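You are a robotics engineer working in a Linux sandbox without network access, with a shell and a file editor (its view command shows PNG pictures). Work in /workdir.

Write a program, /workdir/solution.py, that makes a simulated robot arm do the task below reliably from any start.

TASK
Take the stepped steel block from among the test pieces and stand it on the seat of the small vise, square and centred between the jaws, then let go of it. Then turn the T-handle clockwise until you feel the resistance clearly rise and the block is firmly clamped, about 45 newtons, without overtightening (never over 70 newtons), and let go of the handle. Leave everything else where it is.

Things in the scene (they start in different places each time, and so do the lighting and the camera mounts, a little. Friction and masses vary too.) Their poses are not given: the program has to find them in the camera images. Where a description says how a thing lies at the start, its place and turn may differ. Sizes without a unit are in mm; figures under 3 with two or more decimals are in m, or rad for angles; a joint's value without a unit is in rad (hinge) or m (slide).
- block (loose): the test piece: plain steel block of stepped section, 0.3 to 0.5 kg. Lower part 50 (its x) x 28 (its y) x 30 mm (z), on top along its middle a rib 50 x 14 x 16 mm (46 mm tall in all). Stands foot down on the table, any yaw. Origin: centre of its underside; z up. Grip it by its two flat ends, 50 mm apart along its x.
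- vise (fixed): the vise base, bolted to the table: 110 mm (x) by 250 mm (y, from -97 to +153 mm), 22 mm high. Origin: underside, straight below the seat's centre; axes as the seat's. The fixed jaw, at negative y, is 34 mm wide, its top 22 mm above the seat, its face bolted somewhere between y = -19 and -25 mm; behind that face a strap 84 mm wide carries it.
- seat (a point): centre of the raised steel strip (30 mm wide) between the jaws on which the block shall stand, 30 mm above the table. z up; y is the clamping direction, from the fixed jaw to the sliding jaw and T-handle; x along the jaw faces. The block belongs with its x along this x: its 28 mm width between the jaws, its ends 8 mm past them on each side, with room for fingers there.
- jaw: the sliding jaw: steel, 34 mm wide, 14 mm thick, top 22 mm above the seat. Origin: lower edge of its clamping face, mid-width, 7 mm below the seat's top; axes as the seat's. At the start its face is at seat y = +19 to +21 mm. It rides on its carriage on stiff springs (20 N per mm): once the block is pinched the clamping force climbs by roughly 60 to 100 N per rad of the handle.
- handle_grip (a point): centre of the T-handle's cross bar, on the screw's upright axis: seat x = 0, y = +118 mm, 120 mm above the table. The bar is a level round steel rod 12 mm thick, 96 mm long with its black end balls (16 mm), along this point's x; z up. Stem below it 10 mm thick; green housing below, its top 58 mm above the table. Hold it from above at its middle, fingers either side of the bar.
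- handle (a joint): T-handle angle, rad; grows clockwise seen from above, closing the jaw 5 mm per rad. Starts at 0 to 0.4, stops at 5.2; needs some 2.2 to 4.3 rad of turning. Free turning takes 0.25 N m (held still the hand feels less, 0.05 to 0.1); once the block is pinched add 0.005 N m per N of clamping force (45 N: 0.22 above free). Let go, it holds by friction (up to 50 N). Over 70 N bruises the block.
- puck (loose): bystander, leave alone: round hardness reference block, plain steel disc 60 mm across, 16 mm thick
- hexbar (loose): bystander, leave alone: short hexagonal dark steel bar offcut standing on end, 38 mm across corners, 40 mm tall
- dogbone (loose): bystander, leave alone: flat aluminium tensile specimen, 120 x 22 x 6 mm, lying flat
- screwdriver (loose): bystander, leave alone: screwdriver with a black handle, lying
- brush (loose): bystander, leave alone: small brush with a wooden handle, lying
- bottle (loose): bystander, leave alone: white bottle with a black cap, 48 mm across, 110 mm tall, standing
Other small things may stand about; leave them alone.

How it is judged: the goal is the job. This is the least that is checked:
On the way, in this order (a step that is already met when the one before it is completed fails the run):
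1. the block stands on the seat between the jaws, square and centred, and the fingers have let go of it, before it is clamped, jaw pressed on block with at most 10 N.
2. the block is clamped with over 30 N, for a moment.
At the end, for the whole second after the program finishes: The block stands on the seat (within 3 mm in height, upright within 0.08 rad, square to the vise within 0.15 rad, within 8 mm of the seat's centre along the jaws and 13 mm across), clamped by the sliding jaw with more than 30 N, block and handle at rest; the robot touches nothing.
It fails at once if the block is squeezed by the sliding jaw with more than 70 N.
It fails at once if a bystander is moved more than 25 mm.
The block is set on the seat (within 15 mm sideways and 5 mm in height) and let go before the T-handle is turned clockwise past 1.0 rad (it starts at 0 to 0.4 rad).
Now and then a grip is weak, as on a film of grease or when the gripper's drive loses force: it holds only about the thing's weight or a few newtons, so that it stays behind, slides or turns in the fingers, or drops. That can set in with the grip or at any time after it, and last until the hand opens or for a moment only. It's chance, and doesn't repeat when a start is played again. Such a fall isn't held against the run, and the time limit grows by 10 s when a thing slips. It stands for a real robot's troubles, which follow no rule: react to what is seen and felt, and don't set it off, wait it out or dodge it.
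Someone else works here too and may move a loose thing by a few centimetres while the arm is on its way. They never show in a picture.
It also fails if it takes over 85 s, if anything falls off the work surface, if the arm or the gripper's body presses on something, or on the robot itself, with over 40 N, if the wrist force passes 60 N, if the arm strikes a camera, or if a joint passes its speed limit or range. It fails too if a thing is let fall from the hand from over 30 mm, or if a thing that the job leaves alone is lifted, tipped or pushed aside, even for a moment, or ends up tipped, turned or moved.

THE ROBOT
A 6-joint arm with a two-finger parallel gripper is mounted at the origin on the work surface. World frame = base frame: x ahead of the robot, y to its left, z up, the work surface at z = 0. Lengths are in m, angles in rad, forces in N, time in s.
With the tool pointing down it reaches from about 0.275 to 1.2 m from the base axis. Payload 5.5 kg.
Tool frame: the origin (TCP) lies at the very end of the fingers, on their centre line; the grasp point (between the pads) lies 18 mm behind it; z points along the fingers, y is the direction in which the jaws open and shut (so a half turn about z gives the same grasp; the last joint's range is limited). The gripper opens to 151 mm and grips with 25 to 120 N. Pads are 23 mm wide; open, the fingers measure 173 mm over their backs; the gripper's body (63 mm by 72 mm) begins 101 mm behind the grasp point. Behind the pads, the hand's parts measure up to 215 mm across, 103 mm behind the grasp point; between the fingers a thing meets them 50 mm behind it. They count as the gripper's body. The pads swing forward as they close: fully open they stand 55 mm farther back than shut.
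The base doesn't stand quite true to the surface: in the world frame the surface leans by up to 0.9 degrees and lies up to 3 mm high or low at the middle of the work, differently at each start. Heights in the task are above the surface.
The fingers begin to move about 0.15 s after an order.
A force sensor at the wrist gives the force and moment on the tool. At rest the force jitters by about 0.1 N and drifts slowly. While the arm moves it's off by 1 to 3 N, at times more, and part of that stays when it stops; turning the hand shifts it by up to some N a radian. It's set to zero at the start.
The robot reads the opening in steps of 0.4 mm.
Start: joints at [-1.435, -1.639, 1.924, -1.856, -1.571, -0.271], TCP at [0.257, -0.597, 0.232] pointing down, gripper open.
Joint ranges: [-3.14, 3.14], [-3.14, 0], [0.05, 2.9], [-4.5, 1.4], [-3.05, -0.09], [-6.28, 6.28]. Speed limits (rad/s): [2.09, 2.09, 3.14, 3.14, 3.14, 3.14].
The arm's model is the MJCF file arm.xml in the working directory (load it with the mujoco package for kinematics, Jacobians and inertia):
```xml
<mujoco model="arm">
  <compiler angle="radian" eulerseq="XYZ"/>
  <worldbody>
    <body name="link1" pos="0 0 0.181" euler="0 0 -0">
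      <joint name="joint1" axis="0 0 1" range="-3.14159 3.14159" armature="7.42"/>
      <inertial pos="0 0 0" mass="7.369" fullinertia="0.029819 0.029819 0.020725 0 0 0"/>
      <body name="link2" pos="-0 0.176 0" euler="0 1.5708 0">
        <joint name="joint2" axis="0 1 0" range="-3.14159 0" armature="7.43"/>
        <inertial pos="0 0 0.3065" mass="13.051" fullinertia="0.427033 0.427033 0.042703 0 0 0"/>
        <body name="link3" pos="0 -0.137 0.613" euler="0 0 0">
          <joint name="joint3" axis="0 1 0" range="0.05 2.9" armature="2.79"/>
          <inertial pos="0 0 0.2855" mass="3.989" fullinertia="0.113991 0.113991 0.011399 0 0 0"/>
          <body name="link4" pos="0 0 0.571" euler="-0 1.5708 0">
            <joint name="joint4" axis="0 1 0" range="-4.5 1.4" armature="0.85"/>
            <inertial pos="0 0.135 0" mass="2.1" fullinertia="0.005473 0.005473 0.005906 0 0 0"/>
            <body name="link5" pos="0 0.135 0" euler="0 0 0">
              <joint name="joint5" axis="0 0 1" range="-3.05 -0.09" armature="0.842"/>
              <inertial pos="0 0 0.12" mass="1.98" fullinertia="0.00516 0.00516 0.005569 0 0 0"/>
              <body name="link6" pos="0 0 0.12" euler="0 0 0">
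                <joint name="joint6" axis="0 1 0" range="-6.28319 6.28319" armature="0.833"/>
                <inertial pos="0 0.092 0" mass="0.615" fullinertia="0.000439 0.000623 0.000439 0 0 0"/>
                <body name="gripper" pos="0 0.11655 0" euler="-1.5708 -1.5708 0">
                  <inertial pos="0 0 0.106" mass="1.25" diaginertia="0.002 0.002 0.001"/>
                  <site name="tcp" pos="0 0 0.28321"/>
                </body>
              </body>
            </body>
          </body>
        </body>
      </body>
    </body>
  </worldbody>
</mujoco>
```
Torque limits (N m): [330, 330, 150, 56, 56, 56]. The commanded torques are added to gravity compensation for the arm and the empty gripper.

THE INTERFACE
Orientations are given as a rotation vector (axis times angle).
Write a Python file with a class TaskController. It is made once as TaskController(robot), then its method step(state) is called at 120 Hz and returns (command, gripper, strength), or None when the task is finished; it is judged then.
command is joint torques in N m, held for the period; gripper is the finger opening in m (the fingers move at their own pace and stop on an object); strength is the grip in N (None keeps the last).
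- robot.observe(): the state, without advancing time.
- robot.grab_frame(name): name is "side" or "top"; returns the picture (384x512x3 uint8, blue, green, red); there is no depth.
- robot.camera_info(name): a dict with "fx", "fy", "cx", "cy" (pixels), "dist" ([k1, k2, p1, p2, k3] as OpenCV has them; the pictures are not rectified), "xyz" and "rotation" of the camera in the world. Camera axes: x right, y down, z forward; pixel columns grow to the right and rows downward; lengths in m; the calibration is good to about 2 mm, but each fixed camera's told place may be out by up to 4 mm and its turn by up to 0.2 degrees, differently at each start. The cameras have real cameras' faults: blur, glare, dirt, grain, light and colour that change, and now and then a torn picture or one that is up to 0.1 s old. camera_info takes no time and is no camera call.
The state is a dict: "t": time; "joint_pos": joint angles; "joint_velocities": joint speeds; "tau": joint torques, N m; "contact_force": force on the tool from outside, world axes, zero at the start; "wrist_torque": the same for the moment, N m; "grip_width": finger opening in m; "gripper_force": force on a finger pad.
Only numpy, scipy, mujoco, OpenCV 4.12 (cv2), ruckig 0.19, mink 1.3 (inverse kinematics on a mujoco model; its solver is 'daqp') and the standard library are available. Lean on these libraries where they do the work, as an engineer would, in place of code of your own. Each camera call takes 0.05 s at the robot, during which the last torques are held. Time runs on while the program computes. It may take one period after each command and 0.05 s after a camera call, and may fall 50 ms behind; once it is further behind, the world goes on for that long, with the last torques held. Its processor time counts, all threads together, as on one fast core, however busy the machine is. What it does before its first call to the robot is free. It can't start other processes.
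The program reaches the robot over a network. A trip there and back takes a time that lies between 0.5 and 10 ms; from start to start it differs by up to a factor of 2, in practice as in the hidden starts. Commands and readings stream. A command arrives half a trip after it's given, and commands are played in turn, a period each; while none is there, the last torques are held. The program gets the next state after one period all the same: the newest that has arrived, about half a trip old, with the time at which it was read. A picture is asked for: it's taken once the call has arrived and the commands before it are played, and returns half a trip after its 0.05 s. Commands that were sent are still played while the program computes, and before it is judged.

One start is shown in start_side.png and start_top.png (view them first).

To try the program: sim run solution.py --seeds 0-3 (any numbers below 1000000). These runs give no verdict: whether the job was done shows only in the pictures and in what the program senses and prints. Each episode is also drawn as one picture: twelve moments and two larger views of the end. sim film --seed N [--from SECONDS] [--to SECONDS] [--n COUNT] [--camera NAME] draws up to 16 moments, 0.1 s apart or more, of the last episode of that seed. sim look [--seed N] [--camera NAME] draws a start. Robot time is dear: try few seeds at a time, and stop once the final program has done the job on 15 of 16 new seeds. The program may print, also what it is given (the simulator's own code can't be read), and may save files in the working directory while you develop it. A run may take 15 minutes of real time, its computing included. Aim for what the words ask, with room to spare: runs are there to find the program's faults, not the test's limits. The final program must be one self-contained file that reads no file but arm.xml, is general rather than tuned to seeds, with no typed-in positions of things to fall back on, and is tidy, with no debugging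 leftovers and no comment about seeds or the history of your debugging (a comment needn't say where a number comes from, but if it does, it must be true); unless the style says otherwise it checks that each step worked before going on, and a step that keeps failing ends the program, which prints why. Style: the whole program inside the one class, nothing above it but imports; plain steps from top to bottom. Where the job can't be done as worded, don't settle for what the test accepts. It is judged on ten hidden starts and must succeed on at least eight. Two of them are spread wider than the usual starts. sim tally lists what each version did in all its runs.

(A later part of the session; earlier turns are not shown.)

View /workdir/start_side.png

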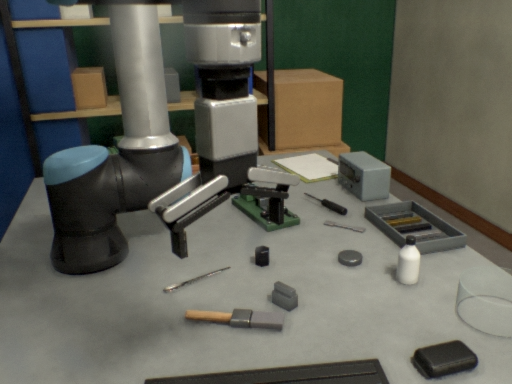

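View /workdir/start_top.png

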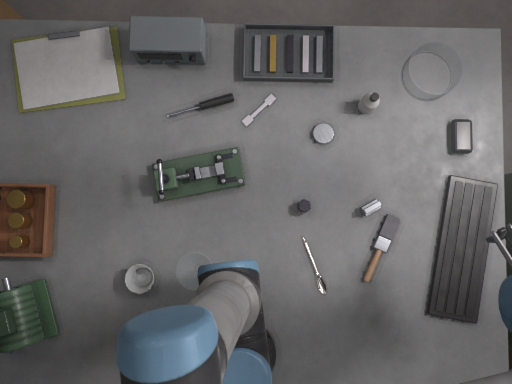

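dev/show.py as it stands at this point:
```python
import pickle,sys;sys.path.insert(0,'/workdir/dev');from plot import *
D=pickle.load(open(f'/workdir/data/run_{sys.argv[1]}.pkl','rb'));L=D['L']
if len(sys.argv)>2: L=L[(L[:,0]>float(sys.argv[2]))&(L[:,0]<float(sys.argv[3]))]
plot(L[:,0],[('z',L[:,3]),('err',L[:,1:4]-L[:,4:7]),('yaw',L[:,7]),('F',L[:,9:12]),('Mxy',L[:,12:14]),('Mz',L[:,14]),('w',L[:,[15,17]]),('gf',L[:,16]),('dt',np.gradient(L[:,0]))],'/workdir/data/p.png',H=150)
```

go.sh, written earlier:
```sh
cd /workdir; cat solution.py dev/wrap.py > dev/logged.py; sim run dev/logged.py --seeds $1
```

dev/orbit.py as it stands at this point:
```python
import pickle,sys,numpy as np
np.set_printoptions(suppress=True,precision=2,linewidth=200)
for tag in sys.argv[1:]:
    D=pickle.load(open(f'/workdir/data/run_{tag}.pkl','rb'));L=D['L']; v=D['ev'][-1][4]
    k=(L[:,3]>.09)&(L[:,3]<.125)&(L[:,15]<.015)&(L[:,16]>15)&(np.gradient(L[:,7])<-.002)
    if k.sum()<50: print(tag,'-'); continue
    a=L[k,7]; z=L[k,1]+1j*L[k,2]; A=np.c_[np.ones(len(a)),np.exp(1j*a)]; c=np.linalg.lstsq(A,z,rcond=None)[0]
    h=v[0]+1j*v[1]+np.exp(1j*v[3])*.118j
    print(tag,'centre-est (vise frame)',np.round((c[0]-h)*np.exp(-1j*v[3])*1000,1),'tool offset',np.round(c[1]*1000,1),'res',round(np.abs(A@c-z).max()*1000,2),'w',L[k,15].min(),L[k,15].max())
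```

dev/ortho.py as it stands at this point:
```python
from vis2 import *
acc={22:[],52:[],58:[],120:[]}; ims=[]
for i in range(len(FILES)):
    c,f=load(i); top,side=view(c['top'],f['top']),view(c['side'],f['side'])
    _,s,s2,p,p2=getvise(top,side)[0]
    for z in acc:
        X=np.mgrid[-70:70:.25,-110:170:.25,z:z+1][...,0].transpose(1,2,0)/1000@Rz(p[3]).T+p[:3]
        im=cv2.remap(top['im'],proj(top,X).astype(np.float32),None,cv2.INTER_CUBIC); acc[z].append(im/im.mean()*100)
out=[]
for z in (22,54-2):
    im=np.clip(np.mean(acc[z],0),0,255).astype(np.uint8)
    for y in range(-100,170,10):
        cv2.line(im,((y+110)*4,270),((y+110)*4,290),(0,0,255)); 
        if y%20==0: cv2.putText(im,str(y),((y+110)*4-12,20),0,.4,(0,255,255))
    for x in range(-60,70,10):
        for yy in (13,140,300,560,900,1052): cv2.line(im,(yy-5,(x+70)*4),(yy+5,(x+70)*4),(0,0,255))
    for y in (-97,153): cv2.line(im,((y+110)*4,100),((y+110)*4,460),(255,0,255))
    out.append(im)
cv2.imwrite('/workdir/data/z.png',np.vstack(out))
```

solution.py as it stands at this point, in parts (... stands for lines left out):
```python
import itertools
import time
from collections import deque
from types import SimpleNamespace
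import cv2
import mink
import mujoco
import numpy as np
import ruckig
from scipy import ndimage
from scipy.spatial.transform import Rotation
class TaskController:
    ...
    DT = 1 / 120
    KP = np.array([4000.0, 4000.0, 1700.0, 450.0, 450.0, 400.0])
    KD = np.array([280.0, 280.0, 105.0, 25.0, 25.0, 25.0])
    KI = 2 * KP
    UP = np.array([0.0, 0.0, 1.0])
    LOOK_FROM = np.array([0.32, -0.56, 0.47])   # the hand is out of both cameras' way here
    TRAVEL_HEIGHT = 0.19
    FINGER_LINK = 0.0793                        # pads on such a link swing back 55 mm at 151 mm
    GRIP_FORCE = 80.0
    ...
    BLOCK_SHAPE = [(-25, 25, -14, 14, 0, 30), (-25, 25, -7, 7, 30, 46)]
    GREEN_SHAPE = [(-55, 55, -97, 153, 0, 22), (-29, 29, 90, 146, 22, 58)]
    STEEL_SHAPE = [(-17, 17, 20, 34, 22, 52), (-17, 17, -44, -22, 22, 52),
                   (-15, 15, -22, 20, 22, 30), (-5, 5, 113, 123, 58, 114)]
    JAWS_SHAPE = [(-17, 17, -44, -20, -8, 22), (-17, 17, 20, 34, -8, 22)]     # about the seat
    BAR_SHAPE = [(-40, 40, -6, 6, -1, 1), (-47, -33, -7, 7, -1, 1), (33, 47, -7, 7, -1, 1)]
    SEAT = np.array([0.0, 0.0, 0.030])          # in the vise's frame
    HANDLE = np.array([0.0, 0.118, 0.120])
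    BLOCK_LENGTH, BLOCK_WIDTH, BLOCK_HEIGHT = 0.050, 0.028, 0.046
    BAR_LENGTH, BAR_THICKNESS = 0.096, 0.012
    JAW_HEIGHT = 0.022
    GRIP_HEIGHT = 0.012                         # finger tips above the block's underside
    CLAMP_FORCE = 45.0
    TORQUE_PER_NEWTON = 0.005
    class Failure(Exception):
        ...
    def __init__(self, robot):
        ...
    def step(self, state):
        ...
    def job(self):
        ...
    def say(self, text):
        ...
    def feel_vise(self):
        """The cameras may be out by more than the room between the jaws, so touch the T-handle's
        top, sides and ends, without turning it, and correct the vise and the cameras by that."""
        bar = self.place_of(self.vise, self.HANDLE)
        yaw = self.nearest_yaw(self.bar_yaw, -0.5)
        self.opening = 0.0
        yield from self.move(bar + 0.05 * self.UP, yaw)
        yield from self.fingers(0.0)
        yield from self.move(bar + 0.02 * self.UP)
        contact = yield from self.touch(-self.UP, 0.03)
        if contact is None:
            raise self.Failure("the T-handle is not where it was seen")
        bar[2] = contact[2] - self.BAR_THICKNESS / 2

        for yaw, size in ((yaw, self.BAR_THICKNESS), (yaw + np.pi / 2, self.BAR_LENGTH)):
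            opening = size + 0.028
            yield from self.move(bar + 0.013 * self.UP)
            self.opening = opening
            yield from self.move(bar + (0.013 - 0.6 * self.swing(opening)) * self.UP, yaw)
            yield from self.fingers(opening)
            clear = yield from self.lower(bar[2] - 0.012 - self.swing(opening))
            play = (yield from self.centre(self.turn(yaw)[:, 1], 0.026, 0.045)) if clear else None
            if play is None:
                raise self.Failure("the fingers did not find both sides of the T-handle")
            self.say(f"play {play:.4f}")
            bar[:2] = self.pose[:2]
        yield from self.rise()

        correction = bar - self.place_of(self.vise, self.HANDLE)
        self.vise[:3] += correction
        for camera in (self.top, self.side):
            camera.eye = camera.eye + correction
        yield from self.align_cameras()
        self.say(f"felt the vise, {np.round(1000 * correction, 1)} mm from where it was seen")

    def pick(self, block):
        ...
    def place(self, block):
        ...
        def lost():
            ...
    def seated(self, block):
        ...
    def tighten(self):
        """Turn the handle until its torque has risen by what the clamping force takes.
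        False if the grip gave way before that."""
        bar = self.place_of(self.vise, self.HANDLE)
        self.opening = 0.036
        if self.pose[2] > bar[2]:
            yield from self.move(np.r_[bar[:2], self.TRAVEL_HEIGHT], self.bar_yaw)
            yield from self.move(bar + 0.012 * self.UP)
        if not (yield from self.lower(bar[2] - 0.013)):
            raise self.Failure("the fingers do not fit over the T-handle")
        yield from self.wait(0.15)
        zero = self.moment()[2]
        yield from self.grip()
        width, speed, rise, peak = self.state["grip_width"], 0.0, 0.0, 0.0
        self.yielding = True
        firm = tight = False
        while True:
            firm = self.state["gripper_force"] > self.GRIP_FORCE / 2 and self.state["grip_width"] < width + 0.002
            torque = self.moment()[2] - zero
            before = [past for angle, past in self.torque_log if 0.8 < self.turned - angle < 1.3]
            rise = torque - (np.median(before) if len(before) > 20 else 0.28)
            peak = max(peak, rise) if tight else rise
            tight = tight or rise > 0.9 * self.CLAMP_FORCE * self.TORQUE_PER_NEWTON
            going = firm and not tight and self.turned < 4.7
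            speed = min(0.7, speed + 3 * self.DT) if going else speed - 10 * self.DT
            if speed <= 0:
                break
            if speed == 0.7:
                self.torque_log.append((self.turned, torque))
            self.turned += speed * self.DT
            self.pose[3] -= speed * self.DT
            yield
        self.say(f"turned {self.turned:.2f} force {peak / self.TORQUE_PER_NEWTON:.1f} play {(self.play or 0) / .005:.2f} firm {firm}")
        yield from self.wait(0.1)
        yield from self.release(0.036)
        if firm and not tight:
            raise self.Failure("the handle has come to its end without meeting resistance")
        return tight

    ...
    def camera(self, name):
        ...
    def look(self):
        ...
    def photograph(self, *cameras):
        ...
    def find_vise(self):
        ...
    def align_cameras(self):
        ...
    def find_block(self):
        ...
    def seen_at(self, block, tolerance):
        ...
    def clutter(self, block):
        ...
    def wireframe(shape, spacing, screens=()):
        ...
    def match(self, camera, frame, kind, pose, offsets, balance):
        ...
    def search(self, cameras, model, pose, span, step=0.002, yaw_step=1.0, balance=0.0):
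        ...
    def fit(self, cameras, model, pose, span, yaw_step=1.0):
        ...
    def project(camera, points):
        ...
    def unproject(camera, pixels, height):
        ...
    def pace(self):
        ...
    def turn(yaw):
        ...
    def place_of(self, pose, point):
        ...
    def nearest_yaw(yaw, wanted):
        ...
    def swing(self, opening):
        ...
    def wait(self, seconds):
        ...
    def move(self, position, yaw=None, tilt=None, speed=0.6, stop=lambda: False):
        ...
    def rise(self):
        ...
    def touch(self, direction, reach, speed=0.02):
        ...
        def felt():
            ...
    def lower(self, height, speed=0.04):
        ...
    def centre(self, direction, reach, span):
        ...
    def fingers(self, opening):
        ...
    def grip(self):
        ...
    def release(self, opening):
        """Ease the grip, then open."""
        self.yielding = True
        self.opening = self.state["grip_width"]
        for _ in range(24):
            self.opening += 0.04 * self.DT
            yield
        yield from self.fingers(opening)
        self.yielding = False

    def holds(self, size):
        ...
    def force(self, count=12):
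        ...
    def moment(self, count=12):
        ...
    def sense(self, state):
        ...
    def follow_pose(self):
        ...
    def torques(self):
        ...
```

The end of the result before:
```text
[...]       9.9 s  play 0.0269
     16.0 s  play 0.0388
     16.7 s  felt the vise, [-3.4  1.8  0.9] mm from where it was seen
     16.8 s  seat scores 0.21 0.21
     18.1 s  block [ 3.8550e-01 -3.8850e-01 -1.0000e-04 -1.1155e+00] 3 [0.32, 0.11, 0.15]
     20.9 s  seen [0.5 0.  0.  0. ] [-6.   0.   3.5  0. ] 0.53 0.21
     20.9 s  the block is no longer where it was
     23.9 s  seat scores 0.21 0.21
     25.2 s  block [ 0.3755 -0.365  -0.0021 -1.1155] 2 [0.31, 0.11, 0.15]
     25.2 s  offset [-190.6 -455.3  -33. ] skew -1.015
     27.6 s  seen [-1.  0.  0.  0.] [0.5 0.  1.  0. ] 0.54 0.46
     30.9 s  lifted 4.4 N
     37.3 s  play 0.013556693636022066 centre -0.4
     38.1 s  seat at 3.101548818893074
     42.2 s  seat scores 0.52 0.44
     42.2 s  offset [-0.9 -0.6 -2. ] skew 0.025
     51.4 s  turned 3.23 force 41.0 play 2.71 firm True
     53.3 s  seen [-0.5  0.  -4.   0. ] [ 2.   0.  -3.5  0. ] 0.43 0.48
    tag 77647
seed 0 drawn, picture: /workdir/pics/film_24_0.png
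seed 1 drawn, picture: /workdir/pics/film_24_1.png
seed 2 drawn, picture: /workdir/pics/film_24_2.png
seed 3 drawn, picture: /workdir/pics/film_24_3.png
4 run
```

```bash
cd /workdir; python dev/orbit.py 31138 49080 85595 77647; python dev/show.py 31138 24.5 31.5; cat > dev/seatpic.py <<'E'
import pickle,cv2,numpy as np,sys
from scipy.spatial.transform import Rotation
rows=[]
for tag in sys.argv[1:]:
    D=pickle.load(open(f'/workdir/data/run_{tag}.pkl','rb')); F=D['frames']; ev=D['ev'][-1]; v=ev[4]; row=[]
    tops=[k for k in range(0,len(F),3) if F[k][1]=='top']
    for k in (tops[-1],tops[-1]+3,len(F)-3):
        c=D['cams'][F[k][1]]; eye=ev[2] if F[k][1]=='top' else ev[3]
        h=Rotation.from_rotvec(c['rotation']).inv().apply(v[:3]+[0,0,.05]-eye); uv=h[:2]/h[2]*c['fx']+[c['cx'],c['cy']]
        im=cv2.getRectSubPix(np.median([f[2] for f in F[k:k+3]],0).astype(np.uint8),(51,51),tuple(uv.tolist()))
        im=cv2.resize(np.clip(im*(115/im.mean()),0,255).astype(np.uint8),None,fx=5,fy=5,interpolation=cv2.INTER_CUBIC); cv2.putText(im,tag,(2,12),0,.4,(0,255,255)); row.append(im)
    rows.append(np.hstack(row))
if len(rows)%2: rows.append(rows[0]*0)
cv2.imwrite('/workdir/data/z.png',np.vstack([np.hstack(rows[k:k+2]) for k in range(0,len(rows),2)]))
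E
python dev/seatpic.py 31138 49080 85595 77647
```

View /workdir/data/p.png

View /workdir/data/z.png

```text
31138 centre-est (vise frame) (-0+0.1j) tool offset (0.1+0j) res 0.02 w 0.005325 0.005325
49080 centre-est (vise frame) -0j tool offset (-0.1-0j) res 0.03 w 0.005325 0.005325
85595 centre-est (vise frame) (0.1-0j) tool offset (-0.2-0j) res 0.03 w 0.005325 0.005325
77647 centre-est (vise frame) -0.3j tool offset (-0.1-0.1j) res 0.05 w 0.005325 0.005325
```

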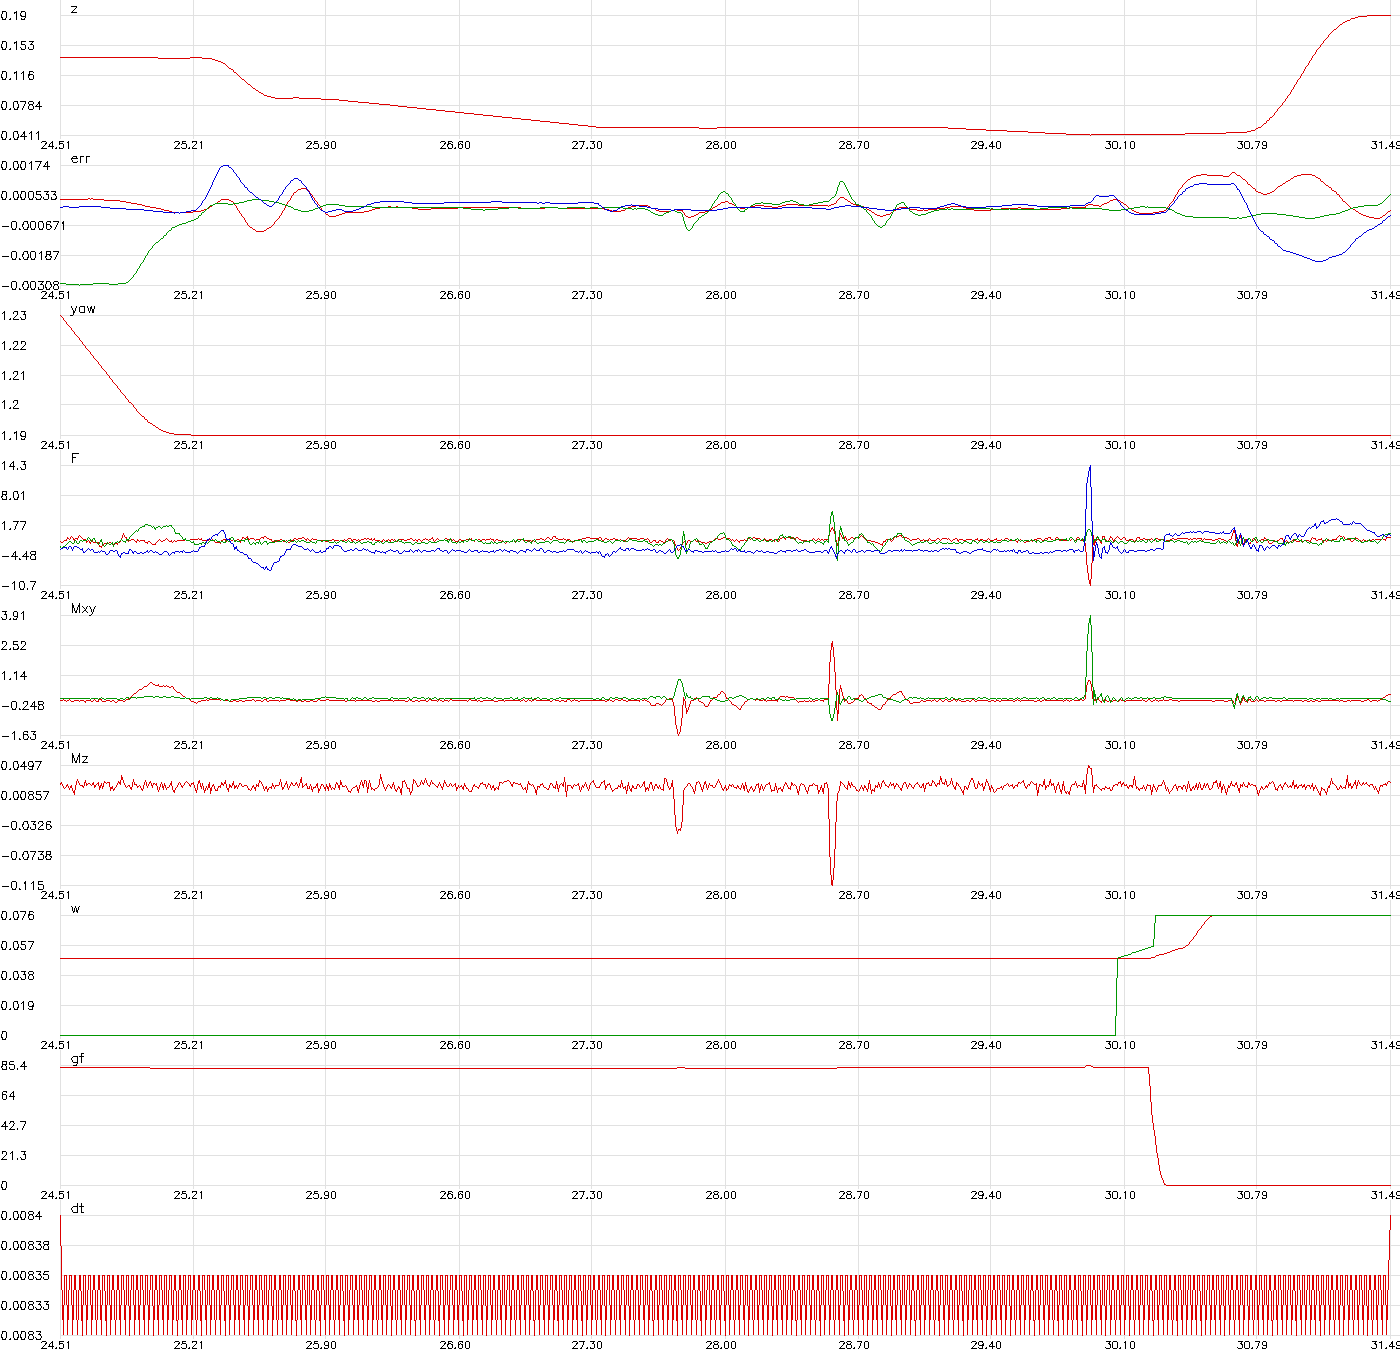

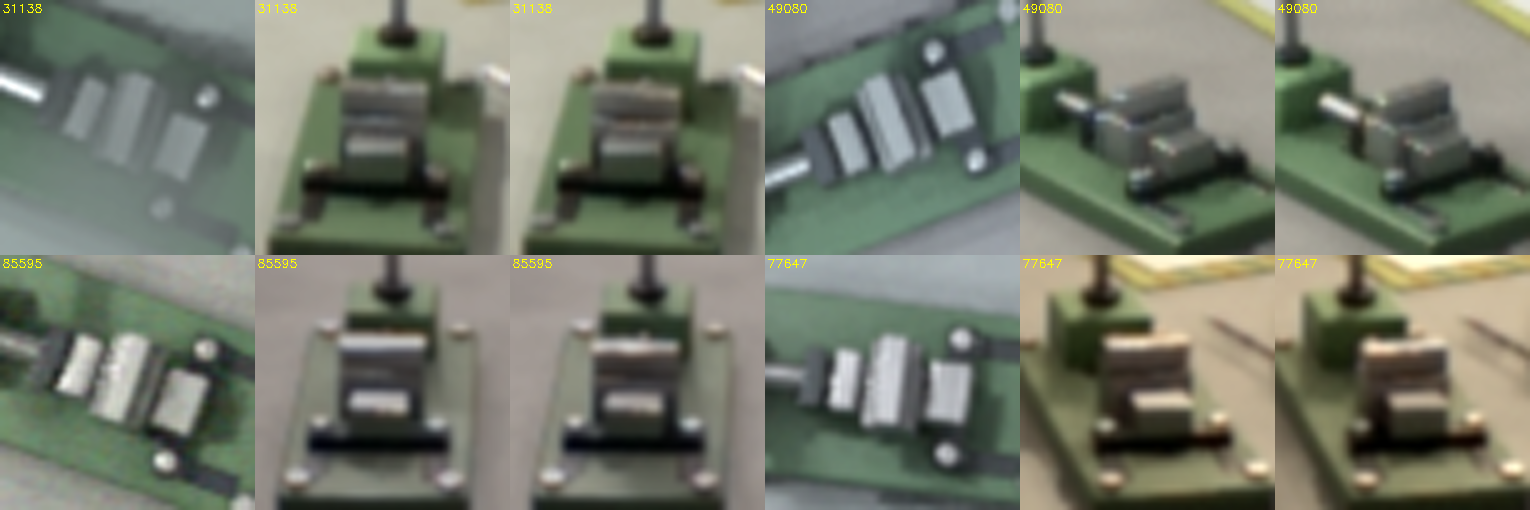

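```bash
cd /workdir; python - <<'E'
s=open('solution.py').read()
s=s.replace('''then open."""
        self.yielding = True
''','''then open."""
''').replace("rise > 0.9 * self","rise > 0.95 * self")
s=s.replace('            self.say(f"play {play:.4f}")\n','')
open('solution.py','w').write(s)
E
bash dev/go.sh 4-11 | grep -v drawn
```

```text
seed 4: ran (69.11 s)
  peaks (forces smoothed over 0.04 s; joint_speed as a share of its limit): {'wrist_N': 14.07, 'joint_speed': 0.82}
  printed:
      2.5 s  vise [0.562 0.141 0.    5.948] 0.90 bar 0.11 0.47 [0.57373604 4.4351806  0.        ]
     16.7 s  felt the vise, [2.7 2.7 0.8] mm from where it was seen
     16.8 s  seat scores 0.27 0.35
     18.7 s  seen [-1.5  0.  -1.   0. ] [-1.  0.  1.  0.] 0.42 0.34
     21.9 s  the fingers did not close firmly on the block's ends
     26.3 s  seat scores 0.24 0.31
     27.7 s  block [ 4.88e-01 -3.64e-01 -2.00e-04 -5.24e-01] 0 [0.26, 0.11, 0.12]
     27.7 s  offset [  94.6 -504.6  -31. ] skew -0.189
     30.1 s  seen [ 4.   0.  -0.5  0. ] [-1.  0.  0.  0.] 0.58 0.55
     32.8 s  the fingers did not close firmly on the block's ends
     36.5 s  seat scores 0.25 0.31
     38.2 s  block [ 0.487  -0.3655  0.0013 -0.524 ] 0 [0.28, 0.02, 0.11]
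     38.2 s  offset [  94.1 -506.3  -29.5] skew -0.189
     40.6 s  seen [ 4.   0.  -0.5  0. ] [-1.  0.  0.  0.] 0.59 0.54
     43.9 s  lifted 4.6 N
     50.6 s  play 0.015522755578508554 centre -0.7
     51.7 s  seat at -0.5275316662573526
     56.0 s  seat scores 0.48 0.45
     56.0 s  offset [ 0.5 -1.4 -2.5] skew 0.025
     65.8 s  turned 3.62 force 43.6 play 3.10 firm True
     67.8 s  seen [0. 0. 0. 0.] [-0.5  0.  -3.5  0. ] 0.36 0.43
    tag 08084
seed 5: ran (50.21 s)
  peaks (forces smoothed over 0.04 s; joint_speed as a share of its limit): {'wrist_N': 11.64, 'joint_speed': 0.78}
  printed:
      2.6 s  vise [0.541 0.204 0.    6.108] 0.96 bar -0.04 0.52 [3.04122952 0.03038082 0.        ]
     17.0 s  felt the vise, [ 0.5 -3.2  3.5] mm from where it was seen
     17.1 s  seat scores 0.26 0.28
     18.6 s  block [ 0.392  -0.241  -0.0045  0.2395] 2 [0.33, 0.11, 0.12]
     21.4 s  seen [-0.5  0.   0.   0. ] [ 0.5  0.  -2.5  0. ] 0.43 0.41
     24.8 s  lifted 4.8 N
     31.3 s  play 0.01570470355296832 centre -1.7
     32.5 s  seat at -1.835671274977524
     36.9 s  seat scores 0.54 0.51
     36.9 s  offset [ 0.3 -1.5 -3. ] skew -0.025
     47.0 s  turned 3.69 force 44.0 play 3.14 firm True
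     48.9 s  seen [-1.5  0.   0.5  0. ] [ 1.   0.  -2.5  0. ] 0.54 0.52
    tag 22250
seed 6: ran (48.69 s)
  peaks (forces smoothed over 0.04 s; joint_speed as a share of its limit): {'wrist_N': 9.54, 'joint_speed': 0.88}
  printed:
      2.8 s  vise [0.521 0.092 0.    6.188] 0.92 bar 0.17 0.39 [-5.31020163  3.00861407  0.        ]
     17.0 s  felt the vise, [2.8 1.6 2.4] mm from where it was seen
     17.1 s  seat scores 0.25 0.25
     18.5 s  block [ 0.4135 -0.3255  0.0034  0.262 ] 1 [0.3, 0.12, 0.04]
     21.3 s  seen [-2.  0.  0.  0.] [ 0.  0. -1.  0.] 0.46 0.46
     24.6 s  lifted 4.0 N
     31.0 s  play 0.013500885032883232 centre -0.8
     31.9 s  seat at 1.3973566236443746
     36.1 s  seat scores 0.54 0.49
     36.1 s  offset [ 1.1 -1.4  4. ] skew 0.000
     45.4 s  turned 3.31 force 44.1 play 2.70 firm True
     47.4 s  seen [-2.   0.   4.5  0. ] [  3.   0. -11.   0.] 0.39 0.44
    tag 93072
seed 7: ran (47.0 s)
  peaks (forces smoothed over 0.04 s; joint_speed as a share of its limit): {'wrist_N': 11.65, 'joint_speed': 0.91}
  printed:
      2.7 s  vise [0.587 0.067 0.    6.067] 0.94 bar 0.33 0.47 [-1.73868415 -1.40605029  0.        ]
     16.3 s  felt the vise, [-1.  -0.7  5. ] mm from where it was seen
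     16.4 s  seat scores 0.16 0.21
     17.9 s  block [ 0.398  -0.291  -0.0015  0.2845] 4 [0.32, 0.04, 0.04]
     20.6 s  seen [0.5 0.  0.  0. ] [ 1.   0.  -0.5  0. ] 0.50 0.50
     23.9 s  lifted 4.3 N
     30.0 s  play 0.011185316389504088 centre -1.7
     31.1 s  seat at -0.3035559928055154
     35.2 s  seat scores 0.56 0.49
     35.2 s  offset [ 0.  0. -2.] skew 0.000
     43.8 s  turned 2.80 force 44.0 play 2.24 firm True
     45.7 s  seen [ 0.   0.  -0.5  0. ] [ 2.  0. -5.  0.] 0.50 0.52
    tag 40014
seed 8: ran (57.34 s)
  peaks (forces smoothed over 0.04 s; joint_speed as a share of its limit): {'wrist_N': 10.92, 'joint_speed': 0.88}; upsets: ['block was moved 16 mm at 20.8 s']
  printed:
      2.6 s  vise [0.506 0.2   0.    0.229] 0.88 bar 0.15 0.52 [3.74939831 0.66484006 0.        ]
     17.3 s  felt the vise, [ 1.   1.5 -0.8] mm from where it was seen
     17.4 s  seat scores 0.16 0.17
     19.1 s  block [ 0.399  -0.2675  0.0047  1.355 ] 5 [0.33, 0.18, 0.08]
     22.0 s  seen [-2.  0.  0.  0.] [ 5.5  0.  10.   0. ] 0.50 0.37
     22.0 s  the block is no longer where it was
     25.1 s  seat scores 0.17 0.17
     26.7 s  block [ 0.4075 -0.2565  0.0027  1.31  ] 1 [0.33, 0.18, 0.06]
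     26.7 s  offset [-201.1 -423.3  -26.5] skew 1.081
     29.1 s  seen [-2.  0.  0.  0.] [0. 0. 0. 0.] 0.48 0.37
     32.5 s  lifted 3.6 N
     39.0 s  play 0.014738716050003446 centre -3.2
     39.8 s  seat at 2.822438748948497
     44.2 s  seat scores 0.48 0.44
     44.2 s  offset [ 2.7 -1.7  0.5] skew 0.050
     54.1 s  turned 3.55 force 44.4 play 2.95 firm True
     56.0 s  seen [-2.5  0.  -3.5  0. ] [ 4.  0. -6.  0.] 0.33 0.37
    tag 22567
seed 9: ran (67.83 s)
  peaks (forces smoothed over 0.04 s; joint_speed as a share of its limit): {'wrist_N': 9.15, 'joint_speed': 0.92}; upsets: ['block was moved 22 mm at 20.7 s']
  printed:
      2.7 s  vise [0.459 0.202 0.    6.272] 0.88 bar 0.36 0.51 [1.98820615 1.02324793 0.        ]
     17.3 s  felt the vise, [-4.3 -1.7 -2.6] mm from where it was seen
     17.4 s  seat scores 0.21 0.23
     19.1 s  block [ 0.655  -0.2495 -0.0056  0.9355] 9 [0.3, 0.11, 0.07]
     22.0 s  seen [1.5 0.  0.  0. ] [-12.5   0.   -6.    0. ] 0.45 0.42
     22.0 s  the block is no longer where it was
     25.1 s  seat scores 0.21 0.22
     26.9 s  block [ 0.636  -0.26   -0.0051  0.9355] 7 [0.3, 0.1, 0.08]
     26.9 s  offset [ 186.5 -458.   -32.5] skew 0.947
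     29.4 s  seen [1.  0.  0.5 0. ] [0.5 0.  2.  0. ] 0.48 0.34
     32.1 s  the fingers did not close firmly on the block's ends
     35.9 s  seat scores 0.21 0.25
     37.5 s  block [ 0.636  -0.26   -0.0046  0.9355] 11 [0.33, 0.11, 0.08]
     37.5 s  offset [ 186.5 -458.   -32. ] skew 0.947
     40.0 s  seen [ 2.5  0.  -0.5  0. ] [1. 0. 3. 0.] 0.48 0.35
     43.3 s  lifted 4.4 N
     49.7 s  play 0.012217935256210458 centre -1.0
     50.9 s  seat at -2.012546312327612
     55.4 s  seat scores 0.52 0.48
     55.4 s  offset [ 2.  -2.  -0.5] skew 0.025
     64.5 s  turned 3.04 force 44.4 play 2.44 firm True
     66.5 s  seen [-1.5  0.  -0.5  0. ] [ 0.5  0.  -6.5  0. ] 0.48 0.50
    tag 27495
seed 10: ran (49.4 s)
  peaks (forces smoothed over 0.04 s; joint_speed as a share of its limit): {'wrist_N': 7.23, 'joint_speed': 0.91}
  printed:
      2.6 s  vise [0.555 0.094 0.    0.186] 0.92 bar 0.29 0.47 [0.86102443 1.87313559 0.        ]
     16.9 s  felt the vise, [ 0.4 -0.4  2.3] mm from where it was seen
     17.0 s  seat scores 0.14 0.15
     18.7 s  block [ 0.511  -0.3775 -0.0017  0.8985] 9 [0.3, 0.08, 0.05]
     21.6 s  seen [1.5 0.  0.5 0. ] [0. 0. 1. 0.] 0.46 0.45
     24.9 s  lifted 3.7 N
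     31.5 s  play 0.013258063728208579 centre 0.4
     32.6 s  seat at -1.1291578797544832
     36.8 s  seat scores 0.50 0.45
     36.8 s  offset [ 1.1 -2.2 -2.5] skew 0.000
     46.2 s  turned 3.36 force 43.6 play 2.65 firm True
     48.1 s  seen [-3.  0.  2.  0.] [ 5.5  0.  -3.   0. ] 0.32 0.36
    tag 06367
seed 11: ran (47.66 s)
  peaks (forces smoothed over 0.04 s; joint_speed as a share of its limit): {'wrist_N': 10.35, 'joint_speed': 0.9}
  printed:
      2.6 s  vise [0.477 0.015 0.    5.909] 0.89 bar 0.09 0.54 [2.14444349 1.37889888 0.        ]
     16.8 s  felt the vise, [ 6.1  1.  -3.3] mm from where it was seen
     16.8 s  seat scores 0.18 0.18
     18.4 s  block [ 0.553  -0.339  -0.0018 -0.786 ] 3 [0.29, 0.08, 0.12]
     21.1 s  seen [-1.  0.  0.  0.] [-0.5  0.   0.5  0. ] 0.56 0.54
     24.4 s  lifted 3.6 N
     30.5 s  play 0.012190551699010461 centre 2.0
     31.6 s  seat at -0.3949684708899892
     35.7 s  seat scores 0.59 0.53
     35.7 s  offset [ 0.6  1.3 -2. ] skew 0.025
     44.4 s  turned 2.99 force 44.1 play 2.44 firm True
     46.4 s  seen [-2.5  0.   0.   0. ] [-1.  0. -3.  0.] 0.52 0.55
    tag 64689
8 run
```

```bash
cd /workdir; python - <<'E'
import pickle,numpy as np,glob
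np.set_printoptions(suppress=True,precision=2,linewidth=200)
for f in sorted(glob.glob('data/run_*')):
    D=pickle.load(open(f,'rb'));L=D['L']
    qd=np.abs(np.diff(L[:,18:24],axis=0)/np.diff(L[:,0])[:,None])/[2.09,2.09,3.14,3.14,3.14,3.14]
    o=[(round(e[0],1),e[1][:12],round(L[np.searchsorted(L[:,0],e[0]),15]*1000,1),round(L[np.searchsorted(L[:,0],e[0]),16])) for e in D['ev'] if 'firmly' in e[1] or 'lifted' in e[1]]
    print(f,qd.max(0),L[qd.max(1).argmax(),0],[tuple(map(str,x)) for x in o])
E
python dev/show.py 27495 30.5 33
```

View /workdir/data/p.png

```text
data/run_06367.pkl [0.68 0.3  0.27 0.29 0.01 0.91] 37.95 [('24.9', 'lifted 3.7 N', '47.9', '83')]
data/run_08084.pkl [0.65 0.35 0.33 0.31 0.02 0.83] 57.0667 [('21.9', 'the fingers ', '28.8', '82'), ('32.8', 'the fingers ', '49.7', '16'), ('43.9', 'lifted 4.6 N', '47.9', '83')]
data/run_22250.pkl [0.7  0.37 0.27 0.29 0.02 0.79] 38.05 [('24.8', 'lifted 4.8 N', '47.9', '83')]
data/run_22567.pkl [0.74 0.37 0.44 0.29 0.02 0.89] 19.8667 [('32.5', 'lifted 3.6 N', '47.9', '83')]
data/run_27495.pkl [0.76 0.37 0.29 0.31 0.02 0.93] 56.6417 [('32.1', 'the fingers ', '49.3', '23'), ('43.3', 'lifted 4.4 N', '48.3', '83')]
data/run_31138.pkl [0.64 0.29 0.29 0.29 0.02 0.58] 35.2167 [('23.1', 'lifted 4.0 N', '48.3', '83')]
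data/run_40014.pkl [0.68 0.32 0.27 0.29 0.02 0.91] 36.275 [('23.9', 'lifted 4.3 N', '47.9', '83')]
data/run_49080.pkl [0.72 0.33 0.28 0.29 0.01 0.87] 36.3167 [('23.9', 'lifted 3.9 N', '48.3', '83')]
data/run_64689.pkl [0.67 0.3  0.31 0.29 0.02 0.91] 36.7667 [('24.4', 'lifted 3.6 N', '47.9', '83')]
data/run_77647.pkl [0.64 0.32 0.4  0.3  0.02 0.87] 43.25 [('30.9', 'lifted 4.4 N', '47.6', '83')]
data/run_85595.pkl [0.68 0.31 0.36 0.29 0.02 0.86] 43.325 [('31.0', 'lifted 4.9 N', '47.9', '83')]
data/run_93072.pkl [0.68 0.3  0.28 0.29 0.01 0.89] 37.275 [('24.6', 'lifted 4.0 N', '47.9', '83')]
```

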